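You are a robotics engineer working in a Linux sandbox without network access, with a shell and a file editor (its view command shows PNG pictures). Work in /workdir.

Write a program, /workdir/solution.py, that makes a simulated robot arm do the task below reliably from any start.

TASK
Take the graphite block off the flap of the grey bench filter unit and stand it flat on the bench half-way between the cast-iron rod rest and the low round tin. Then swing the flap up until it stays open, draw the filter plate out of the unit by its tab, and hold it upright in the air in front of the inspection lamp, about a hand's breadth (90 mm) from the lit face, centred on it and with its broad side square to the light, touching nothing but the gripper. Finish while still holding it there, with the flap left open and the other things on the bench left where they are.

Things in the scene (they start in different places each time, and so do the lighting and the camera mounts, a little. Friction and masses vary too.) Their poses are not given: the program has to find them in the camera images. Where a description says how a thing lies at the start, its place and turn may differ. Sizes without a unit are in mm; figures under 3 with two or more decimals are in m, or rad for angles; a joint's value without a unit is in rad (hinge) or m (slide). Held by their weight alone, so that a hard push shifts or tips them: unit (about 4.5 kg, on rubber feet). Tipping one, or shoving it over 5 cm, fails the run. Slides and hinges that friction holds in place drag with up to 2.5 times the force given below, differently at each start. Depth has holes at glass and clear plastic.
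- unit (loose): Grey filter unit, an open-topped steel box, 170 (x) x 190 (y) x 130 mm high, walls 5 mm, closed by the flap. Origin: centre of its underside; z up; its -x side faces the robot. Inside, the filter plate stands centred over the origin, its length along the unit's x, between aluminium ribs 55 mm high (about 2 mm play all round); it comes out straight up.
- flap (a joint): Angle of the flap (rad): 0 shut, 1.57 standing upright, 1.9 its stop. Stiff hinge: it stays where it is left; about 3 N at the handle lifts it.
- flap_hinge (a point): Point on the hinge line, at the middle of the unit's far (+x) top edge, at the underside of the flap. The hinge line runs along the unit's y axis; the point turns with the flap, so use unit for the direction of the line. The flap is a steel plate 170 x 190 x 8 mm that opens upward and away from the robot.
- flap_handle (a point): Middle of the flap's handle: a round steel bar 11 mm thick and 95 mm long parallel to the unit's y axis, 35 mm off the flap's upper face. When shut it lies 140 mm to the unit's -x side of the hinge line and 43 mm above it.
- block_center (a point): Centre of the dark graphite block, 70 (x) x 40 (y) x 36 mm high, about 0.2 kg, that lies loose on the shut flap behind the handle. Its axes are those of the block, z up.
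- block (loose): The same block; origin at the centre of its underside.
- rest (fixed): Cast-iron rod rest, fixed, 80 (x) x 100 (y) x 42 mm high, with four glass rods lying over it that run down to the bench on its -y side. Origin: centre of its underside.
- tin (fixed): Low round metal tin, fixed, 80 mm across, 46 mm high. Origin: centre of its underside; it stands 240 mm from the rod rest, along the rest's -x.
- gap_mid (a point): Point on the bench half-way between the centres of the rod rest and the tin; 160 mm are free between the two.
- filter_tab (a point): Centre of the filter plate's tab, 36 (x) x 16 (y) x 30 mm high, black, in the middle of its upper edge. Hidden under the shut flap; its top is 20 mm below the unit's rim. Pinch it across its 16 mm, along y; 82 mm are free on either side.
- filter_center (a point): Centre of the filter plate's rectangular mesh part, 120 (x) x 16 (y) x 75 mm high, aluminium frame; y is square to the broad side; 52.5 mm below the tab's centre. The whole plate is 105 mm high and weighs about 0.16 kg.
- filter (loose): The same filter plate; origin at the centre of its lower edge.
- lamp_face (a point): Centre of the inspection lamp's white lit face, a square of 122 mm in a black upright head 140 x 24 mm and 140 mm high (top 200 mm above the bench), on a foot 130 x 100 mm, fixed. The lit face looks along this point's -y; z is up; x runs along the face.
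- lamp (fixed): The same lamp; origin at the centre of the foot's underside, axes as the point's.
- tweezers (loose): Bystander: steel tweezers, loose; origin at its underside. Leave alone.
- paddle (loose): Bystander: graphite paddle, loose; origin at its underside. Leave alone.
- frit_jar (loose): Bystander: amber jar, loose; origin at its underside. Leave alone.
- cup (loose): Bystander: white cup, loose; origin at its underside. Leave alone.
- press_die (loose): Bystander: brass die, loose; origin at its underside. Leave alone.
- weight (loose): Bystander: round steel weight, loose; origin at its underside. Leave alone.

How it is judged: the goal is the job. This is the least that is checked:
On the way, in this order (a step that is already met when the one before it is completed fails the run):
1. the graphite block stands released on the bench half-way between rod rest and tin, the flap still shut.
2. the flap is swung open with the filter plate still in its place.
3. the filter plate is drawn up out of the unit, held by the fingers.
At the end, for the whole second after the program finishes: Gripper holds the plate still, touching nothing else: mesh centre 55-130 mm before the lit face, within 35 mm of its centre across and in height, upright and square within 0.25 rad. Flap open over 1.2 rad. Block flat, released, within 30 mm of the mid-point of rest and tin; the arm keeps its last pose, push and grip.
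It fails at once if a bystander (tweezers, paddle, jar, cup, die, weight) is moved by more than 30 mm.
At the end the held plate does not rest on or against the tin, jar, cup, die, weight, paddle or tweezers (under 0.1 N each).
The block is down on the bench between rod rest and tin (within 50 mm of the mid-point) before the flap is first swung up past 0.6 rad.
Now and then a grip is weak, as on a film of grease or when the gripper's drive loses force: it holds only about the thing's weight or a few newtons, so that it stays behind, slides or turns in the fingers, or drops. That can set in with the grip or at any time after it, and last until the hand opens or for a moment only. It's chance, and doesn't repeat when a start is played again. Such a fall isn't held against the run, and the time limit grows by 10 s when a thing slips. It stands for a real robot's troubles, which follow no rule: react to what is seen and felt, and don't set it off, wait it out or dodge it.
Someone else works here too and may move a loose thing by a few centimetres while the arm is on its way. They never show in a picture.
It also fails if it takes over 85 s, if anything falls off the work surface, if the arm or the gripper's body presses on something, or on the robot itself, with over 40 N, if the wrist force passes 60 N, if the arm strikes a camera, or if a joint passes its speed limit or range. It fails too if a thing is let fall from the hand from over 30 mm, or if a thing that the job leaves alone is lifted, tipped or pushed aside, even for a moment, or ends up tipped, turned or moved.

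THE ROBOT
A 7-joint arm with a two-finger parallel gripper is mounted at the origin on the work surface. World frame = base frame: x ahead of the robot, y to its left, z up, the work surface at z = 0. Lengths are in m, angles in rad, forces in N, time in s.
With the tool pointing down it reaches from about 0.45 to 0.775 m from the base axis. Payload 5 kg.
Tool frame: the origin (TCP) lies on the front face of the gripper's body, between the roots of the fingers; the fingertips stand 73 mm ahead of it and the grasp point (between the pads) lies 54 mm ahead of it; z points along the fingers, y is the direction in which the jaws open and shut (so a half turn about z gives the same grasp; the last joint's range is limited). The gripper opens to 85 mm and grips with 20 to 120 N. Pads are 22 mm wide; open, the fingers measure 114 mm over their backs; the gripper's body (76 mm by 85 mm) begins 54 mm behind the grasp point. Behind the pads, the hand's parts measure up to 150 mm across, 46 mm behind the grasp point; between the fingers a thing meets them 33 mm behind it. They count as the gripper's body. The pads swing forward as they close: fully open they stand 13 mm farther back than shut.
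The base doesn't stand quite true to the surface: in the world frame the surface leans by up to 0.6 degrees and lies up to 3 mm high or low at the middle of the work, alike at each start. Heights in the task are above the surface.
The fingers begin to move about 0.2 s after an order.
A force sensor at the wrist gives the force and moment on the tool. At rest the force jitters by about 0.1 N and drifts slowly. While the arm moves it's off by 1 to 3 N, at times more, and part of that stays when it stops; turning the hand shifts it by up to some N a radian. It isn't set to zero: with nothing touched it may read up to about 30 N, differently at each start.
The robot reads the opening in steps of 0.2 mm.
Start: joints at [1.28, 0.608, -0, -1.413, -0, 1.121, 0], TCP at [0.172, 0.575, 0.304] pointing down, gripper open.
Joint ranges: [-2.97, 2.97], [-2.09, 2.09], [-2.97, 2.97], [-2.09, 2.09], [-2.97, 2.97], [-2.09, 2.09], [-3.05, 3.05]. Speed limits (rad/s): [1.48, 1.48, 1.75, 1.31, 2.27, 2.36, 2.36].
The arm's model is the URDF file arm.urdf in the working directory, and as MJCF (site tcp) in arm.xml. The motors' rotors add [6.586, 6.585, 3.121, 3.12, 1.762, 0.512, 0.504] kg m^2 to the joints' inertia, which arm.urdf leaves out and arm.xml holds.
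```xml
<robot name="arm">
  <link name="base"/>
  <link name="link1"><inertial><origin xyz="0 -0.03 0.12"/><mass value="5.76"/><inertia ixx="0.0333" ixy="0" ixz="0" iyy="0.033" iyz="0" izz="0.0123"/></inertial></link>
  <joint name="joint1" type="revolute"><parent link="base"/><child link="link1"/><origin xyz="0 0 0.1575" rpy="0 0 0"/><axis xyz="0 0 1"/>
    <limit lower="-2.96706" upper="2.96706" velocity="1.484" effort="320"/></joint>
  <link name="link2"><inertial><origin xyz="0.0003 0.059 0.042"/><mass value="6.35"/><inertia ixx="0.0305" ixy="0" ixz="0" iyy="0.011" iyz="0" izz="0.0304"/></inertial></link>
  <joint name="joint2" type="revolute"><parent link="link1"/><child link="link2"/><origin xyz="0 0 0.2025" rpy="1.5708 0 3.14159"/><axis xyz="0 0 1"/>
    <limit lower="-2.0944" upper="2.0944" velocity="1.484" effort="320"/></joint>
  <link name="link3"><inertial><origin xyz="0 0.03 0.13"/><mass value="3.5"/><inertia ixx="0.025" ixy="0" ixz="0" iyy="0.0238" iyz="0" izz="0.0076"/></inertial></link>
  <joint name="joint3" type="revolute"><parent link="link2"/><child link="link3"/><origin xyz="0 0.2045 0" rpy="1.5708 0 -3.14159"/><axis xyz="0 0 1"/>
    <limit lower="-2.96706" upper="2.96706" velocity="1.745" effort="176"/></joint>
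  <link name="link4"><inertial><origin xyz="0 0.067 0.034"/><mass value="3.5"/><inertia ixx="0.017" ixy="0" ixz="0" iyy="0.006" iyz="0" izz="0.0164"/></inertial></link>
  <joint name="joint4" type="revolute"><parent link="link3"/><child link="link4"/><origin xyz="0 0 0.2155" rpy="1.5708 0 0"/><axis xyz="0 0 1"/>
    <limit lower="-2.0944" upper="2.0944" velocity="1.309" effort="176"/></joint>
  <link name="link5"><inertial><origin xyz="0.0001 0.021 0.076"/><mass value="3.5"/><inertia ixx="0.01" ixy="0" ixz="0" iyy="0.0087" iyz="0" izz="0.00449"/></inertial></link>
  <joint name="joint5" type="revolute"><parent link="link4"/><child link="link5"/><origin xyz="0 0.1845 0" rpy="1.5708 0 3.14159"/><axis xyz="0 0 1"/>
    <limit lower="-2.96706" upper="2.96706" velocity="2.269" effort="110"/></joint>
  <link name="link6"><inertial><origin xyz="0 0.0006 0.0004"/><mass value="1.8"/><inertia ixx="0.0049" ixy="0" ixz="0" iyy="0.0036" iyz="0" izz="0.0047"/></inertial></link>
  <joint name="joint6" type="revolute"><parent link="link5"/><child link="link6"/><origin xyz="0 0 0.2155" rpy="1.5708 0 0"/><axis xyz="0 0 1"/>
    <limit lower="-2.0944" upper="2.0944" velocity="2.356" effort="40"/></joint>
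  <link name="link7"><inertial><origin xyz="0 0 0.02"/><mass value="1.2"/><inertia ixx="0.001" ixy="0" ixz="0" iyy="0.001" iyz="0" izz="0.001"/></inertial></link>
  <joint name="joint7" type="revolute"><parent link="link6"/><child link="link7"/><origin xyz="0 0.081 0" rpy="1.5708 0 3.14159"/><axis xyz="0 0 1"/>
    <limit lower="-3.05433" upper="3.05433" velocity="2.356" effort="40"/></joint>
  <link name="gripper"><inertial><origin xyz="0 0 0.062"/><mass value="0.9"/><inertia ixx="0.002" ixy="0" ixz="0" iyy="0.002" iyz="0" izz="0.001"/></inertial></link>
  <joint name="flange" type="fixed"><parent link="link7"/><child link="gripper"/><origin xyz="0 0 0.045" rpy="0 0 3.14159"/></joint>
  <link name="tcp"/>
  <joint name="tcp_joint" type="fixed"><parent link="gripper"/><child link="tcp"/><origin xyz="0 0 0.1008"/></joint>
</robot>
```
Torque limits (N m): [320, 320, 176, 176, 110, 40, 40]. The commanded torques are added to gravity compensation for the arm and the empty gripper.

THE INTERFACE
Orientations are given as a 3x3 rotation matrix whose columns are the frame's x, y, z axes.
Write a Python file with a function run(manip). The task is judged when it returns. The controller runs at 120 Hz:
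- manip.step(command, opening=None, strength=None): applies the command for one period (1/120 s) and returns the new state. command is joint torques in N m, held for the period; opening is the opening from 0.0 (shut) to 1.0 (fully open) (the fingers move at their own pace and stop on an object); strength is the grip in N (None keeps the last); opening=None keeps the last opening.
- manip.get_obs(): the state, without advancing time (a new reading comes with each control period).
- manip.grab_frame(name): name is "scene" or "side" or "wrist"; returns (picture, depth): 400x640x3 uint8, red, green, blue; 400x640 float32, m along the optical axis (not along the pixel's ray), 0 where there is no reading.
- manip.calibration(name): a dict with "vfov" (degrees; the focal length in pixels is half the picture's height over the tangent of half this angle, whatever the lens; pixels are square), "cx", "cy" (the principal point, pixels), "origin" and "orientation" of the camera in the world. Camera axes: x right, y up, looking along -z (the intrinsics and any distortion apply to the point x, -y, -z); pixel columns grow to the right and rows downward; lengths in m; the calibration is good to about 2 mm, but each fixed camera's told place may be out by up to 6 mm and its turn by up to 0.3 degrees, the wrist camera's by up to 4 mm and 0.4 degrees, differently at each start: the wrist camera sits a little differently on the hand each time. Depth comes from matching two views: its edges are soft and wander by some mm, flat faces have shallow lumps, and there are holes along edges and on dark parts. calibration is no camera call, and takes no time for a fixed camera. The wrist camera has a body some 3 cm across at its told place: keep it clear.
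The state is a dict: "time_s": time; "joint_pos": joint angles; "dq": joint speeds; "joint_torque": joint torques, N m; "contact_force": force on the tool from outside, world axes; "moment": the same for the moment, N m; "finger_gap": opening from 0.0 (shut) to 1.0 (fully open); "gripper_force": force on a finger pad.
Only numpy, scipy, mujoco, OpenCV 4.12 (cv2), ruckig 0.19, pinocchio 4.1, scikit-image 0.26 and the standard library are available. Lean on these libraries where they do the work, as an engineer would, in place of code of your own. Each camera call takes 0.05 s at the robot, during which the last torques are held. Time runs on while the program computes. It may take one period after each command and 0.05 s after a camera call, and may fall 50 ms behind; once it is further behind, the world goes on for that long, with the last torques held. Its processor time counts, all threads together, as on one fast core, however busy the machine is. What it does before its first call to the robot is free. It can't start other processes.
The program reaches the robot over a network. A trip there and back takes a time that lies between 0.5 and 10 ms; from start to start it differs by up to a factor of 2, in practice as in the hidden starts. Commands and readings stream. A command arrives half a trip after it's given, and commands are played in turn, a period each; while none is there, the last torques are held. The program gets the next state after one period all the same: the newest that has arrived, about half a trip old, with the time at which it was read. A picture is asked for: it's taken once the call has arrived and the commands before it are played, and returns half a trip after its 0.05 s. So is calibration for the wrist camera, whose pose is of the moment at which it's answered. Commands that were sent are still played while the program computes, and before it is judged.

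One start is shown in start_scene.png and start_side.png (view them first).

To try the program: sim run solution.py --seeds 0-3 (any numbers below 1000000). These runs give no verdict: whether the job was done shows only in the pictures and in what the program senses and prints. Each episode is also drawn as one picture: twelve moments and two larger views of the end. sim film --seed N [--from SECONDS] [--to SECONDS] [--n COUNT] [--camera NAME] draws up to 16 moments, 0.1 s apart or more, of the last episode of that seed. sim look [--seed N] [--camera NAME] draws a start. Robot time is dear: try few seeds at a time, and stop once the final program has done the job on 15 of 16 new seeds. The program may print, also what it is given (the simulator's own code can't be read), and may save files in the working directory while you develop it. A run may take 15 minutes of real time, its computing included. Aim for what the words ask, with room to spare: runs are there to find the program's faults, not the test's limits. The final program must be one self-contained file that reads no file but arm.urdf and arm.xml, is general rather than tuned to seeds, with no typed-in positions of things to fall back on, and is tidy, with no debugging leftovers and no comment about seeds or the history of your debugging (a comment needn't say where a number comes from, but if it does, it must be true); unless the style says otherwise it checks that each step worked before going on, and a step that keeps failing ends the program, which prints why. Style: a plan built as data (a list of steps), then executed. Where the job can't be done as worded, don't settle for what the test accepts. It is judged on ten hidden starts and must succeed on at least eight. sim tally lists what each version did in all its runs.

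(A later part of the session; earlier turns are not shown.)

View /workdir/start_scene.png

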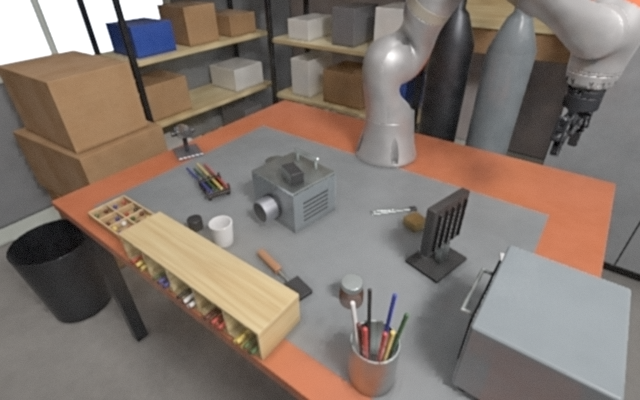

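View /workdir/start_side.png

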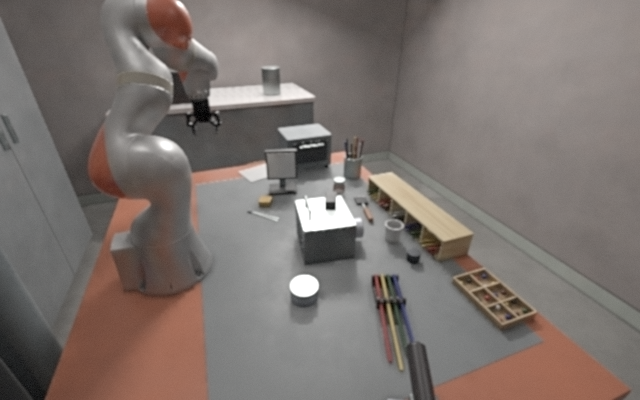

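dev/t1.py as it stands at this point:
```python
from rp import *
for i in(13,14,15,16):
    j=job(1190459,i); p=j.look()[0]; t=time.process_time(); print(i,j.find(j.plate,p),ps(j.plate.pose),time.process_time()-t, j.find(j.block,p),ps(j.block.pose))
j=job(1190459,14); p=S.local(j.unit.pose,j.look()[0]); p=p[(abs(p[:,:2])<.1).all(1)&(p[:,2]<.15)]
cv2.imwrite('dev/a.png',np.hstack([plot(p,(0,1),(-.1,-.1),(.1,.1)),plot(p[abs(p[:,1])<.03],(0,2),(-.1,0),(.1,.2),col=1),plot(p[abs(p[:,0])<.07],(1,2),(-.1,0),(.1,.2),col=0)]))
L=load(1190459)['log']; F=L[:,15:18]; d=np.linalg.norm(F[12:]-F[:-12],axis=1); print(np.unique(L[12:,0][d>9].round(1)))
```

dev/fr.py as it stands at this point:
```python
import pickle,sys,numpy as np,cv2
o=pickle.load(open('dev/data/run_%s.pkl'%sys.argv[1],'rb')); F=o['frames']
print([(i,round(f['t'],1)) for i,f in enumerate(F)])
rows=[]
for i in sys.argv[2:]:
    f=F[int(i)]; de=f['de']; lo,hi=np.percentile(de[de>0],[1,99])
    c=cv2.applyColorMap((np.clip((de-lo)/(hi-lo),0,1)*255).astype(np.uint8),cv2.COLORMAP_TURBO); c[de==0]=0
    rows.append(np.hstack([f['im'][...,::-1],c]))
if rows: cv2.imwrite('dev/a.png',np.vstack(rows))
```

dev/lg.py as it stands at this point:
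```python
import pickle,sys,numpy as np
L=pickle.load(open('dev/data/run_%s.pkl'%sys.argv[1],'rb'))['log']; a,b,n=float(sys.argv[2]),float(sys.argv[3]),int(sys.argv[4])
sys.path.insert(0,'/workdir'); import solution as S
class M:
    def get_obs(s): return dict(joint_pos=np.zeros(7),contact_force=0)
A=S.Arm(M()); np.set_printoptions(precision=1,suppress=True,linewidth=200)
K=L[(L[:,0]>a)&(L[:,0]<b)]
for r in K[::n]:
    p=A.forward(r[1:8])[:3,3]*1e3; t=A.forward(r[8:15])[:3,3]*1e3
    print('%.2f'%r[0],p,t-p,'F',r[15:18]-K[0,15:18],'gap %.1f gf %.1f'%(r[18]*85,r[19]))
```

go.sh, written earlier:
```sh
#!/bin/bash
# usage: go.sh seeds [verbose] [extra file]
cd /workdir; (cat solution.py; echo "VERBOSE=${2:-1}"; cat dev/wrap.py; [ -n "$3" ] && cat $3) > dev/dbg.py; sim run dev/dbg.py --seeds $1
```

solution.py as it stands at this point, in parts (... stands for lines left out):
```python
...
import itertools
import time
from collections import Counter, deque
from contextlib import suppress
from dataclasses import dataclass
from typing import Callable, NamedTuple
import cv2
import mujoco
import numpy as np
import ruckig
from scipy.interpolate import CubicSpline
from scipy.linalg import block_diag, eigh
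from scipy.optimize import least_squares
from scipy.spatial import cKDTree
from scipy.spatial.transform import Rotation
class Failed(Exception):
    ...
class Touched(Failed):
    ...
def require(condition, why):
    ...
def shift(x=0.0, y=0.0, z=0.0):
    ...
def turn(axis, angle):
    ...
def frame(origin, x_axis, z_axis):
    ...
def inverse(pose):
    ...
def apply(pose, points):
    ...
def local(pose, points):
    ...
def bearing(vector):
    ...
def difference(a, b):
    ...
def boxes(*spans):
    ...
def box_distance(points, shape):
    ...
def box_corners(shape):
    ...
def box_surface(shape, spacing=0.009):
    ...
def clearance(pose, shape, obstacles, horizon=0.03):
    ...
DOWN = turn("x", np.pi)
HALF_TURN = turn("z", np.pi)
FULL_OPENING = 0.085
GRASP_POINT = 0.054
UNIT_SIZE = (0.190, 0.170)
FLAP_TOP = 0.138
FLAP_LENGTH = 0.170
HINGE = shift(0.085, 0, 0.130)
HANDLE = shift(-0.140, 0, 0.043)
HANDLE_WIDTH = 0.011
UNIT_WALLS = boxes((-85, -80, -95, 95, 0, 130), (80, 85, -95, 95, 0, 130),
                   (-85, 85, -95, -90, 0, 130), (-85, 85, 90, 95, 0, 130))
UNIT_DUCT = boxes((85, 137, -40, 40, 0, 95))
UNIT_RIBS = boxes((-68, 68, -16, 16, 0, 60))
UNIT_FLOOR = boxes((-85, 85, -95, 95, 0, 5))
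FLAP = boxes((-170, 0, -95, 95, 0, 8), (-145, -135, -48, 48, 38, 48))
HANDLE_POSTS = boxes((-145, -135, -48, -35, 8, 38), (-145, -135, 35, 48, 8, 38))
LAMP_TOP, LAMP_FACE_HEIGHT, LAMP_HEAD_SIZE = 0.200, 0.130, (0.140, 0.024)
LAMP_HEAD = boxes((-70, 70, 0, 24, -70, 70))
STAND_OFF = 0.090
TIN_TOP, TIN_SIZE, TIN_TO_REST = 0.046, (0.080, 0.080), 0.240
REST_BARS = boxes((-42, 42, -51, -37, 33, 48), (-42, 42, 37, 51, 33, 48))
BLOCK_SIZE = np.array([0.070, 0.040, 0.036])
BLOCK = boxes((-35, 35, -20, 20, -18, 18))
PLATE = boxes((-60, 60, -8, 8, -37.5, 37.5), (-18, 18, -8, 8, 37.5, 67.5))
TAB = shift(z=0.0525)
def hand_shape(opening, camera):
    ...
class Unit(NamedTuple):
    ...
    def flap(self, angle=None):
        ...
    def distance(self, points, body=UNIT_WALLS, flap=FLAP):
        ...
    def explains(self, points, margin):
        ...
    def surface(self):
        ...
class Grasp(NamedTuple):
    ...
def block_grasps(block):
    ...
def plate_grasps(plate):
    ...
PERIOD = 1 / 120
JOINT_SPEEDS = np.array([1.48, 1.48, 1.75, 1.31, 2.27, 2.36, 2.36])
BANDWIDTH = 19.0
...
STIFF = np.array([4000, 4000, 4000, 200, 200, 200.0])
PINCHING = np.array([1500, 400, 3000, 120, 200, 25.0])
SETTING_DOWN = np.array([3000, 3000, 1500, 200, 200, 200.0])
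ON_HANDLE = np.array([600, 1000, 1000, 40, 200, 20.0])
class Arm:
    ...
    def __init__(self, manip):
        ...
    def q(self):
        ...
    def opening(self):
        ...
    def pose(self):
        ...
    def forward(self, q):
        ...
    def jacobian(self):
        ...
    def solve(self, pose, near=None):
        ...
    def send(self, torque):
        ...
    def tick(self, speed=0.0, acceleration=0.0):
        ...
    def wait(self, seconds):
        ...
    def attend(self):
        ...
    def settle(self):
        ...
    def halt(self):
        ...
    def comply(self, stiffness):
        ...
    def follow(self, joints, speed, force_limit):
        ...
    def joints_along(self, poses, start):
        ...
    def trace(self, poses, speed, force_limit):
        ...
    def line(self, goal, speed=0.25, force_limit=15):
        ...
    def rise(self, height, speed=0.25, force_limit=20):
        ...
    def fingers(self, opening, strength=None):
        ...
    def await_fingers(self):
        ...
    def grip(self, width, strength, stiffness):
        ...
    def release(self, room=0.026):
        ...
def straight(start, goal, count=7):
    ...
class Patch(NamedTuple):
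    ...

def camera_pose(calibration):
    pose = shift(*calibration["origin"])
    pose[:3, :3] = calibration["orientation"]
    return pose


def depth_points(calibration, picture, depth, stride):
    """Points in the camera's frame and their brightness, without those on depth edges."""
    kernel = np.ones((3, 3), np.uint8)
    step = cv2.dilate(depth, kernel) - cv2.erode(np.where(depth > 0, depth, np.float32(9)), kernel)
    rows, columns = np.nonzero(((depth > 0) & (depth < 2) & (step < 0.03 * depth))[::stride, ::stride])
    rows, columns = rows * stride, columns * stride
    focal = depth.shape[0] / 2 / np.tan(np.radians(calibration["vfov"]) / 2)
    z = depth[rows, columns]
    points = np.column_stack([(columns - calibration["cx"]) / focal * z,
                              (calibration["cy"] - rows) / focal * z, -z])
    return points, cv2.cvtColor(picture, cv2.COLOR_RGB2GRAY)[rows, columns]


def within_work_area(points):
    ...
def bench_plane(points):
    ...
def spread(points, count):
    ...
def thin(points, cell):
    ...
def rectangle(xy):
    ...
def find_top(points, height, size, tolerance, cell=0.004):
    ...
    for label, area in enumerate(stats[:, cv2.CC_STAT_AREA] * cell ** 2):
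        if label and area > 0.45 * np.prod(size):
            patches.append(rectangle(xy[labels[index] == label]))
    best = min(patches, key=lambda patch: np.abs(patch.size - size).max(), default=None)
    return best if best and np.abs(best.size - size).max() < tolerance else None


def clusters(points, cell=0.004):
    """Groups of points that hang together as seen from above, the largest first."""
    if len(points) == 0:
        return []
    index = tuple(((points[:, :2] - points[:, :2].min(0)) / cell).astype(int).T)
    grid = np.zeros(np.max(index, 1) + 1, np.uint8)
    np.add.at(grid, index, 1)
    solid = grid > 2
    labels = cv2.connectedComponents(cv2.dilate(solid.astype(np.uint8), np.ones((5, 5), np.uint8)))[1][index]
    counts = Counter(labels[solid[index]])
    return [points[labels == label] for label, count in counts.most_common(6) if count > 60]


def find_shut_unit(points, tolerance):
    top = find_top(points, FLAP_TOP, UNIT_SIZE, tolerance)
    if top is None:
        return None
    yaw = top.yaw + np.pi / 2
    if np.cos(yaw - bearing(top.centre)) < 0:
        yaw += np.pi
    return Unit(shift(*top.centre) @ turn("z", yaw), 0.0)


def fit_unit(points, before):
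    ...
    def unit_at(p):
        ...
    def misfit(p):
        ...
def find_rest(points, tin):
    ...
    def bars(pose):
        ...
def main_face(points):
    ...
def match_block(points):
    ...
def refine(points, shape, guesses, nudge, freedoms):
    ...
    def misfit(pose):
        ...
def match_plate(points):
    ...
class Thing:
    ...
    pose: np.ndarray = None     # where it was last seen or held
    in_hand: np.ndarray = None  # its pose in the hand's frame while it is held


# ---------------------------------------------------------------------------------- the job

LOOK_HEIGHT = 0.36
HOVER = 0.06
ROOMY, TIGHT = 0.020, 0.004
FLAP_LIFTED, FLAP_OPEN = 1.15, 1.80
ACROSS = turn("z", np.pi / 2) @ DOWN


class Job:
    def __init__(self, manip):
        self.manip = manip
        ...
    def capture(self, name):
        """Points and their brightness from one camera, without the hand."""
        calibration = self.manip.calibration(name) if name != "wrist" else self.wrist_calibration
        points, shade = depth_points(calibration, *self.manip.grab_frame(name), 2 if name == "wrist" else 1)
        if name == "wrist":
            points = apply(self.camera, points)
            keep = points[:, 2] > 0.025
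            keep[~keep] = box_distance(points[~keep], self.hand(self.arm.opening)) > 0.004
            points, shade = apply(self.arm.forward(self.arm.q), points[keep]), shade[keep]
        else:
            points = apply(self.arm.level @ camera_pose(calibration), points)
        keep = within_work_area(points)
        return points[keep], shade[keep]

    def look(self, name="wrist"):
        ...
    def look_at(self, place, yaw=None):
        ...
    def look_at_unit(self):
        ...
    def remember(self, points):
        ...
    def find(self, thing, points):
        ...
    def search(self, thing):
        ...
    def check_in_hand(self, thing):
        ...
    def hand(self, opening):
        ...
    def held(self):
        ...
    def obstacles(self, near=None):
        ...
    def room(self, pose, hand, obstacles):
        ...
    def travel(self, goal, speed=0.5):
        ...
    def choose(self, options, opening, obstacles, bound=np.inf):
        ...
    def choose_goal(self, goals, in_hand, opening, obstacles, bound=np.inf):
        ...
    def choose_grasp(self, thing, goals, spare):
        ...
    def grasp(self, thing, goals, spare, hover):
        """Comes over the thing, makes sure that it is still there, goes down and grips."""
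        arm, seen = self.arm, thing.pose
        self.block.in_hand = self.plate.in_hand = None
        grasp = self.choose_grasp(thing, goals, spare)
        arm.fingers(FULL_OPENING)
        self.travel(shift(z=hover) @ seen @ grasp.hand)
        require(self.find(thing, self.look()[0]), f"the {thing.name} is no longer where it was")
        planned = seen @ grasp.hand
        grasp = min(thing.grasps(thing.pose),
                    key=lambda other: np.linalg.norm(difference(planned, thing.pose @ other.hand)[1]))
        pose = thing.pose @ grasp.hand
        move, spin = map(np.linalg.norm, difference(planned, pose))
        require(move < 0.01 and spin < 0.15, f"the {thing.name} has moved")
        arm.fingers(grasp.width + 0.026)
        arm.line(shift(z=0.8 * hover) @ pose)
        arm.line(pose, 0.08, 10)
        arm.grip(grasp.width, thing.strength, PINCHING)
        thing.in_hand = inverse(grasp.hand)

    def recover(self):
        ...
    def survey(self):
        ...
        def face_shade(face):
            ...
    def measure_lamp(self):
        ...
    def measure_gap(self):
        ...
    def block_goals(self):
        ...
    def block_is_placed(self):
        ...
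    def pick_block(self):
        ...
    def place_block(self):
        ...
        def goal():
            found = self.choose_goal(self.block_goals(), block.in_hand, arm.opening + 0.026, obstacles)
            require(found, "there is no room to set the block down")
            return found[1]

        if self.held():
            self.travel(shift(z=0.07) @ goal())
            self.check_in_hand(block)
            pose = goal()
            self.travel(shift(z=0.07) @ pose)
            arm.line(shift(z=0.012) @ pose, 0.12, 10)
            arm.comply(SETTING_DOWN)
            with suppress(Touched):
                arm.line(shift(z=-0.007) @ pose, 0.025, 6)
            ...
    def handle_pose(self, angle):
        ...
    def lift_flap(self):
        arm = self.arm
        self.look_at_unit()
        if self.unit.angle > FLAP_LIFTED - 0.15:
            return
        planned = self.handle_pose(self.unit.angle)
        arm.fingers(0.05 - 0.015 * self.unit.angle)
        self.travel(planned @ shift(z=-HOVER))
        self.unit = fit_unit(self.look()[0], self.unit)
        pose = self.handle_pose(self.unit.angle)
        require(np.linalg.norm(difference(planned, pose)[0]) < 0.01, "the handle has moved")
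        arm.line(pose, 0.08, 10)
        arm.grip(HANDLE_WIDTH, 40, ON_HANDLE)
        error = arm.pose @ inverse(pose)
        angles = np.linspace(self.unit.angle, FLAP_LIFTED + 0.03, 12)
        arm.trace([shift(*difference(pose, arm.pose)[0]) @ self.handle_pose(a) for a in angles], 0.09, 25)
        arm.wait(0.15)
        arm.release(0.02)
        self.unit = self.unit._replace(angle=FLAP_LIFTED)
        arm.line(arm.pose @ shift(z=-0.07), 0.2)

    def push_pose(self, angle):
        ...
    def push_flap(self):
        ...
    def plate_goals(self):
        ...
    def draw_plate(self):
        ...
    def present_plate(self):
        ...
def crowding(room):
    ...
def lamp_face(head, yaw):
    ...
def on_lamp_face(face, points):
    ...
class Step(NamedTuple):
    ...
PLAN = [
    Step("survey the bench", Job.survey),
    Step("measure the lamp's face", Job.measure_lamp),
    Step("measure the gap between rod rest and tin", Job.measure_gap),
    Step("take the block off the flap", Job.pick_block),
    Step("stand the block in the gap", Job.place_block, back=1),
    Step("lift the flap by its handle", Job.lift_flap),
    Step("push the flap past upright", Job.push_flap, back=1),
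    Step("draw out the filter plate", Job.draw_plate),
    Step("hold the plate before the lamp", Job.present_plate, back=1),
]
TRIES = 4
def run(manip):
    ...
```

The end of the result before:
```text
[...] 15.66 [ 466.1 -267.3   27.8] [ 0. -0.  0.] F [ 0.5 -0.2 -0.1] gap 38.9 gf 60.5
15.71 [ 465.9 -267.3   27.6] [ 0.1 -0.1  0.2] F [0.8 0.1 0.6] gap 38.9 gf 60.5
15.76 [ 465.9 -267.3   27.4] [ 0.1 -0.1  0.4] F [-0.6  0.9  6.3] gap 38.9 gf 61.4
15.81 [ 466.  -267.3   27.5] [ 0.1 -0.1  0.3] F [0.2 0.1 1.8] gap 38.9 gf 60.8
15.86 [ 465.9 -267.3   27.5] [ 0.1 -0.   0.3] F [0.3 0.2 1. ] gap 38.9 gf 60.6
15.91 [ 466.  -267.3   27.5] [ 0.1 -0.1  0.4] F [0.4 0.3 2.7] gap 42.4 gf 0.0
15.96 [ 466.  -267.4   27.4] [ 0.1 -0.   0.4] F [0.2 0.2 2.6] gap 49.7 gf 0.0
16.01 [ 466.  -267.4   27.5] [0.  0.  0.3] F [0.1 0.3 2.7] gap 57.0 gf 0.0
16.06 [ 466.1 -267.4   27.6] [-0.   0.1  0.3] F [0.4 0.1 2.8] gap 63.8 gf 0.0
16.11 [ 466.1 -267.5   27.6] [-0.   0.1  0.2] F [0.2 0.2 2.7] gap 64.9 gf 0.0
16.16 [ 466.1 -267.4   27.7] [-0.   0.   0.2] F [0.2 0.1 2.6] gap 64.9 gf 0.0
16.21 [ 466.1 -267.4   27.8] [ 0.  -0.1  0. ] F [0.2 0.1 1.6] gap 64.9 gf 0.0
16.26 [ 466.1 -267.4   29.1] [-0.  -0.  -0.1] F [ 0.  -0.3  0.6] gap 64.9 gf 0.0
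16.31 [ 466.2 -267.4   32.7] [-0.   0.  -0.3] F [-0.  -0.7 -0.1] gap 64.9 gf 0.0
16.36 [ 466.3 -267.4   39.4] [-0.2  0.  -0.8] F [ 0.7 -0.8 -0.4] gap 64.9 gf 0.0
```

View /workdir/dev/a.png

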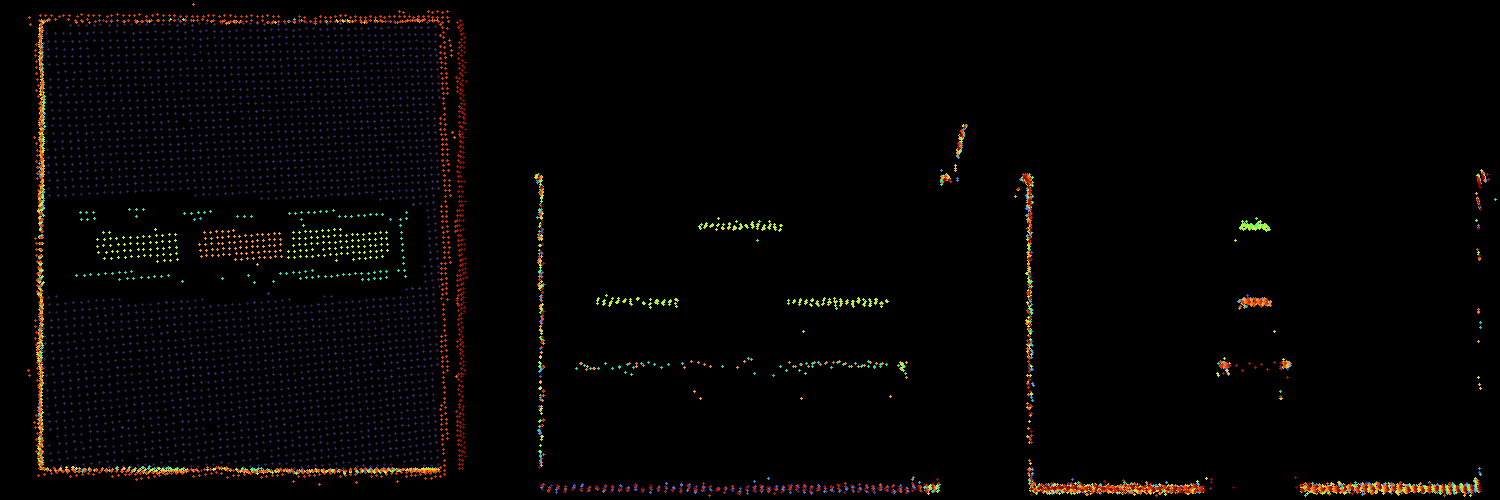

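```bash
cd /workdir; cat > dev/ed.py <<'EOF'
class Ed:
    def __init__(s): s.s=open('/workdir/solution.py').read()
    def r(s,a,b):
        assert s.s.count(a)==1,(s.s.count(a),a); s.s=s.s.replace(a,b)
    def span(s,a,b,new):
        i=s.s.index(a); j=s.s.index(b,i); s.s=s.s[:i]+new+s.s[j:]
    def save(s): open('/workdir/solution.py','w').write(s.s)
EOF
cd dev; python - <<'EOF'
from ed import Ed
e=Ed()
e.span('def clusters(','def find_shut_unit','''def clusters(points, cell=0.004):
    """Groups of points that hang together as seen from above, the largest first; no strays."""
    if len(points) > 0:
        points = points[cKDTree(points).query(points, k=[5])[0][:, 0] < cell]
    if len(points) == 0:
        return []
    index = tuple(((points[:, :2] - points[:, :2].min(0)) / cell).astype(int).T)
    grid = np.zeros(np.max(index, 1) + 1, np.uint8)
    grid[index] = 1
    labels = cv2.connectedComponents(cv2.dilate(grid, np.ones((4, 4), np.uint8)))[1][index]
    return [points[labels == label] for label, count in Counter(labels).most_common(6) if count > 80]


''')
e.r('def depth_points(calibration, picture, depth, stride):','def depth_points(calibration, picture, depth):')
e.r('''np.nonzero(((depth > 0) & (depth < 2) & (step < 0.03 * depth))[::stride, ::stride])
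    rows, columns = rows * stride, columns * stride
''','''np.nonzero((depth > 0) & (depth < 2) & (step < 0.03 * depth))
''')
e.r(', 2 if name == "wrist" else 1)',')')
e.r('        error = arm.pose @ inverse(pose)\n','')
e.r('''        arm.line(shift(z=0.8 * hover) @ pose)
        arm.line(pose, 0.08, 10)''','''        arm.line(shift(z=0.7 * hover) @ pose)
        arm.line(pose, PROBING, 10)''')
e.r('''        arm.line(pose, 0.08, 10)
        arm.grip(HANDLE''','''        arm.line(pose @ shift(z=-0.03))
        arm.line(pose, PROBING, 10)
        arm.grip(HANDLE''')
e.r('''            arm.line(shift(z=0.012) @ pose, 0.12, 10)''','''            arm.line(shift(z=0.007) @ pose, 0.1, 10)''')
e.r('arm.line(shift(z=-0.007) @ pose, 0.025, 6)','arm.line(shift(z=-0.007) @ pose, 0.011, 6)')
e.r('HOVER = 0.06\n','HOVER = 0.06\nPROBING = 0.05  # m/s, where the fingers might land on something\n')
e.save()
EOF
cd ..; OMP_NUM_THREADS=1 python dev/t1.py; dev/go.sh 0-1
```

```text
13 True [500.1 -88.8  40.9] rpy [ 0.  -0.   2.9] 0.05637531099999993 True [ 466.8 -268.3   16.5] rpy [0.   0.01 1.8 ]
14 True [493.6 -86.1  41.8] rpy [ 0.   -0.    2.91] 0.06694975999999986 True [ 464.3 -265.9   17. ] rpy [-0.    0.    1.84]
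15 True [496.4 -82.3  41.8] rpy [ 0.   -0.    2.91] 0.0645369469999999 True [ 465.2 -266.    16.9] rpy [0.02 0.01 1.82]
16 False None 0.038121244999999915 True [ 462.8 -266.    17.1] rpy [ 0.    0.01 -1.3 ]
[10.1 10.2 15.5 15.6 22.2 22.3 22.4]
seed 0: ran (45.04 s)
  peaks (forces smoothed over 0.04 s; joint_speed as a share of its limit): {'wrist_N': 12.44, 'joint_speed': 0.65}
  printed:
      1.2 s  done: survey the bench
      3.1 s  done: measure the lamp's face
      5.0 s  done: measure the gap between rod rest and tin
          [6.9] unit [498.2 -87.2   0. ] rpy [ 0.    0.   -0.23] 0.0
          [7.0] find block [540.5 -49.4 155.6] rpy [-0.    0.   -2.59]
          [7.0] grasp [540.4 -49.4 162.6] rpy [-3.14 -0.    0.55] 0
          [8.4] find block [540.6 -48.9 155.6] rpy [-0.    0.    0.54]
          [10.5] grip 0.0389307962529274 60.940836668014526
     11.1 s  done: take the block off the flap
          [13.9] inhand [-1.1  0.4  6.2] rpy [-3.14  0.    0.  ]
          [17.7] find block [ 464.4 -268.    17. ] rpy [-0.    0.    1.84]
     17.7 s  done: stand the block in the gap
          [20.0] unit [498.8 -87.1   0. ] rpy [ 0.    0.   -0.23] 0.0
          [23.1] grip 0.009337060889929742 39.860286712646484
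     26.7 s  done: lift the flap by its handle
          [28.0] unit [498.5 -86.8   0. ] rpy [ 0.    0.   -0.24] 1.115
          [33.0] unit [498.8 -86.9   0. ] rpy [ 0.    0.   -0.24] 1.794
     33.0 s  done: push the flap past upright
          [33.8] unit [498.7 -86.7   0. ] rpy [ 0.    0.   -0.24] 1.795
          [33.9] find filter plate [500.  -88.5  40.8] rpy [ 0.  -0.   2.9]
          [34.0] grasp [500.2 -88.5  93.3] rpy [-3.14 -0.1  -0.24] 0.1
          [35.9] find filter plate [495.7 -86.1  40.5] rpy [ 0.  -0.   2.9]
          [38.2] grip 0.015034250585480094 78.1022884324193
          [40.2] inhand [-4.5  0.6 50.3] rpy [-3.14  0.1  -3.14]
     40.2 s  done: draw out the filter plate
          [43.3] inhand [-4.6  0.3 50.3] rpy [-3.14  0.1  -3.14]
    plate held 90 mm before the lit face, -0 mm across, -0 mm up
     43.6 s  done: hold the plate before the lamp
          lamp [478.2 300.6 130. ] rpy [0.   0.   0.09] gap [ 0.4658 -0.2677] block [ 464.4 -268.    17. ] rpy [-0.    0.    1.84] flap 1.80
          end clearance hand 0.030 plate 0.030
          dev/data/run_1190459.pkl
seed 1: ran (46.0 s, 0.05 s of it while the program computed)
  peaks (forces smoothed over 0.04 s; joint_speed as a share of its limit): {'wrist_N': 9.42, 'joint_speed': 0.65}
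  printed:
      1.2 s  done: survey the bench
      3.0 s  done: measure the lamp's face
      5.2 s  done: measure the gap between rod rest and tin
          [7.2] unit [454.7 143.4   0. ] rpy [0.   0.   0.23] 0.0
          [7.3] find block [491.1 149.1 156.2] rpy [-0.01 -0.    0.5 ]
          [7.3] grasp [491.1 149.2 163.2] rpy [ 3.13 -0.    0.5 ] 0
          [9.0] find block [491.  152.7 156.2] rpy [0.   0.   0.49]
          [11.1] grip 0.0389307962529274 60.77860236167908
     11.7 s  done: take the block off the flap
          [14.0] inhand [-0.4 -0.3  5.1] rpy [-3.14 -0.    0.  ]
          [17.6] find block [ 498.2 -250.7   17.2] rpy [-0.    0.   -0.01]
     17.6 s  done: stand the block in the gap
          [19.3] unit [455.7 144.2   0. ] rpy [0.   0.   0.21] 0.0
          [22.4] grip 0.009495316159250585 39.606319069862366
     25.9 s  done: lift the flap by its handle
          [27.2] unit [455.  144.1   0. ] rpy [0.   0.   0.23] 1.114
          [32.3] unit [455.2 144.1   0. ] rpy [0.   0.   0.23] 1.774
     32.3 s  done: push the flap past upright
          [33.1] unit [455.2 144.2   0. ] rpy [0.   0.   0.23] 1.775
          [33.2] find filter plate [455.2 142.9  41.8] rpy [ 0.   -0.    0.23]
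          [33.6] grasp [455.1 142.9  94.3] rpy [ 3.14 -0.17  0.23] 0.17
          [35.5] find filter plate [452.8 148.9  39.9] rpy [0.   0.01 0.23]
          [37.9] grip 0.015034250585480094 77.87095718085766
          [39.9] inhand [-7.1 -0.4 47.8] rpy [-3.14 -0.16  0.  ]
     39.9 s  done: draw out the filter plate
          [44.3] inhand [-7.  -0.5 47.9] rpy [-3.14 -0.16  0.  ]
    plate held 90 mm before the lit face, -22 mm across, -1 mm up
     44.6 s  done: hold the plate before the lamp
          lamp [476.2 381.2 130. ] rpy [0.   0.   0.29] gap [ 0.4981 -0.2528] block [ 498.2 -250.7   17.2] rpy [-0.    0.   -0.01] flap 1.78
          end clearance hand 0.018 plate 0.028
          dev/data/run_1193151.pkl
seed 0 drawn, picture: /workdir/pics/film_13_0.png
seed 1 drawn, picture: /workdir/pics/film_13_1.png
2 run
```

View /workdir/pics/film_13_1.png

```bash
cd /workdir; python dev/fr.py 1193151 14 15 16; python dev/lg.py 1193151 36.8 39.8 10
```

View /workdir/dev/a.png

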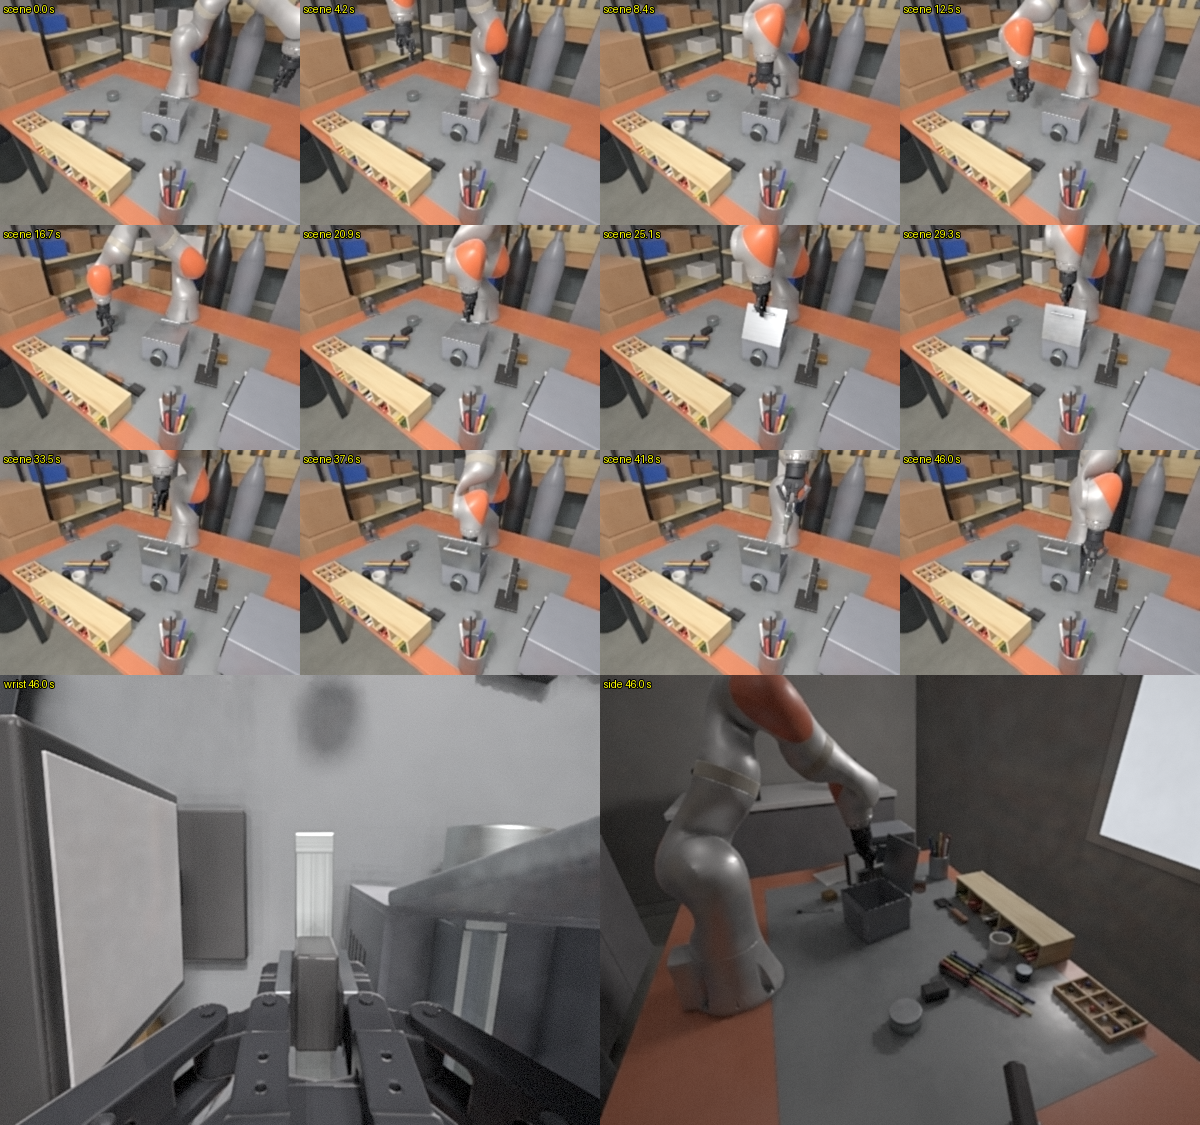

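```text
[(0, 0.5), (1, 0.9), (2, 1.2), (3, 3.0), (4, 5.2), (5, 7.2), (6, 8.9), (7, 14.0), (8, 17.5), (9, 19.3), (10, 20.5), (11, 27.2), (12, 32.3), (13, 33.1), (14, 35.5), (15, 39.9), (16, 44.3), (17, 44.6), (18, 44.6)]
36.81 [453.5 150.1 108.2] [0.1 0.  0.2] F [0. 0. 0.] gap 41.9 gf 0.0
36.89 [453.4 150.  104. ] [0.1 0.1 0.2] F [-0.  -0.1  0.5] gap 41.9 gf 0.0
36.98 [453.4 149.9  99.8] [0.1 0.1 0.2] F [0.1 0.3 0.9] gap 41.9 gf 0.0
37.06 [453.4 149.9  95.7] [0.1 0.1 0.2] F [0.1 0.  0.6] gap 41.9 gf 0.0
37.14 [453.4 149.9  91.5] [0.1 0.  0.2] F [0.5 0.3 0.2] gap 41.9 gf 0.0
37.23 [453.5 149.9  88.6] [0.1 0.  0.1] F [ 0.5 -0.1 -0.7] gap 41.9 gf 0.0
37.31 [453.6 149.8  88.7] [-0.   0.  -0.1] F [0.7 0.2 0.4] gap 41.9 gf 0.0
37.39 [453.5 149.8  88.8] [ 0.1  0.  -0.1] F [0.6 0.3 0.5] gap 41.9 gf 0.0
37.48 [453.5 149.8  88.7] [ 0.1  0.  -0.1] F [0.7 0.2 0.5] gap 41.9 gf 0.0
37.56 [453.5 149.9  88.7] [ 0.1 -0.  -0.1] F [0.7 0.2 0.4] gap 33.7 gf 0.0
37.64 [453.5 149.8  88.7] [ 0.   0.  -0.1] F [0.8 0.1 0.2] gap 21.4 gf 0.0
37.73 [453.7 149.4  88.8] [-0.1  0.4 -0.2] F [ 1.6 -0.2 -0.4] gap 15.0 gf 77.5
37.81 [453.6 149.3  88.8] [-0.1  0.5 -0.1] F [ 0.3 -0.5  1.9] gap 15.0 gf 77.9
37.89 [453.6 149.3  88.8] [ 0. -0.  0.] F [ 0.7  0.3 -0.6] gap 15.0 gf 77.9
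37.98 [453.5 149.2  90.4] [0.1 0.1 0.2] F [ 0.2  0.5 -3.5] gap 15.0 gf 77.6
38.06 [453.6 149.3  97.2] [ 0.1  0.1 -0.1] F [ 0.1  0.6 -2.5] gap 15.0 gf 77.6
38.14 [453.6 149.4 105.6] [ 0.1  0.1 -0.3] F [-0.2  0.2 -0.9] gap 15.0 gf 77.6
38.23 [453.6 149.5 113.8] [ 0.1  0.1 -0.1] F [ 1.1  0.1 -1.7] gap 15.0 gf 77.6
38.31 [453.6 149.5 121.9] [0.  0.1 0.1] F [ 0.2 -0.  -1.6] gap 15.0 gf 77.6
38.39 [453.7 149.7 130.2] [-0.   0.   0.2] F [ 0.6 -0.1 -1.1] gap 15.0 gf 77.6
38.48 [453.8 149.9 138.4] [-0.1 -0.1  0.2] F [ 0.4  0.6 -1.2] gap 15.0 gf 77.6
38.56 [453.9 149.9 146.7] [-0.2 -0.   0.3] F [ 1.3  0.7 -1.3] gap 15.0 gf 77.6
38.64 [453.9 150.  155.1] [-0.2 -0.1  0.3] F [ 0.9  0.7 -1.4] gap 15.0 gf 77.6
38.73 [454.  150.2 163.4] [-0.2 -0.1  0.3] F [ 0.1 -0.  -0.9] gap 15.0 gf 77.6
38.81 [454.  150.3 171.7] [-0.3 -0.2  0.3] F [ 1.4  0.  -0.8] gap 15.0 gf 77.6
38.89 [454.  150.4 180.1] [-0.3 -0.2  0.3] F [-0.   0.1 -2.2] gap 15.0 gf 77.6
38.98 [454.  150.5 188.4] [-0.3 -0.3  0.3] F [-0.2  0.3 -1. ] gap 15.0 gf 77.6
39.06 [454.  150.6 196.8] [-0.3 -0.2  0.3] F [-0.1  0.6 -2.1] gap 15.0 gf 77.6
39.14 [454.  150.7 205.1] [-0.2 -0.3  0.2] F [ 0.  -0.  -1.6] gap 15.0 gf 77.6
39.23 [454.  150.8 213.4] [-0.2 -0.3  0.3] F [ 0.3  0.9 -1. ] gap 15.0 gf 77.6
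39.31 [454.  150.9 221.8] [-0.2 -0.3  0.2] F [-0.4  0.6 -1. ] gap 15.0 gf 77.6
39.39 [454.  151.  230.1] [-0.2 -0.3  0.2] F [-0.6  0.5 -1.2] gap 15.0 gf 77.6
39.48 [454.  151.  237.2] [-0.2 -0.3  0.2] F [0.5 0.9 0.4] gap 15.0 gf 77.6
39.56 [453.9 151.  239.1] [-0.1 -0.2  0.7] F [ 0.5  0.  -0.2] gap 15.0 gf 77.6
39.64 [453.8 151.  238.8] [ 0.  -0.   0.1] F [ 0.7  0.2 -1.3] gap 15.0 gf 77.6
39.73 [453.6 150.9 238.5] [0.2 0.  0.4] F [ 0.5  0.3 -1.3] gap 15.0 gf 77.6
```

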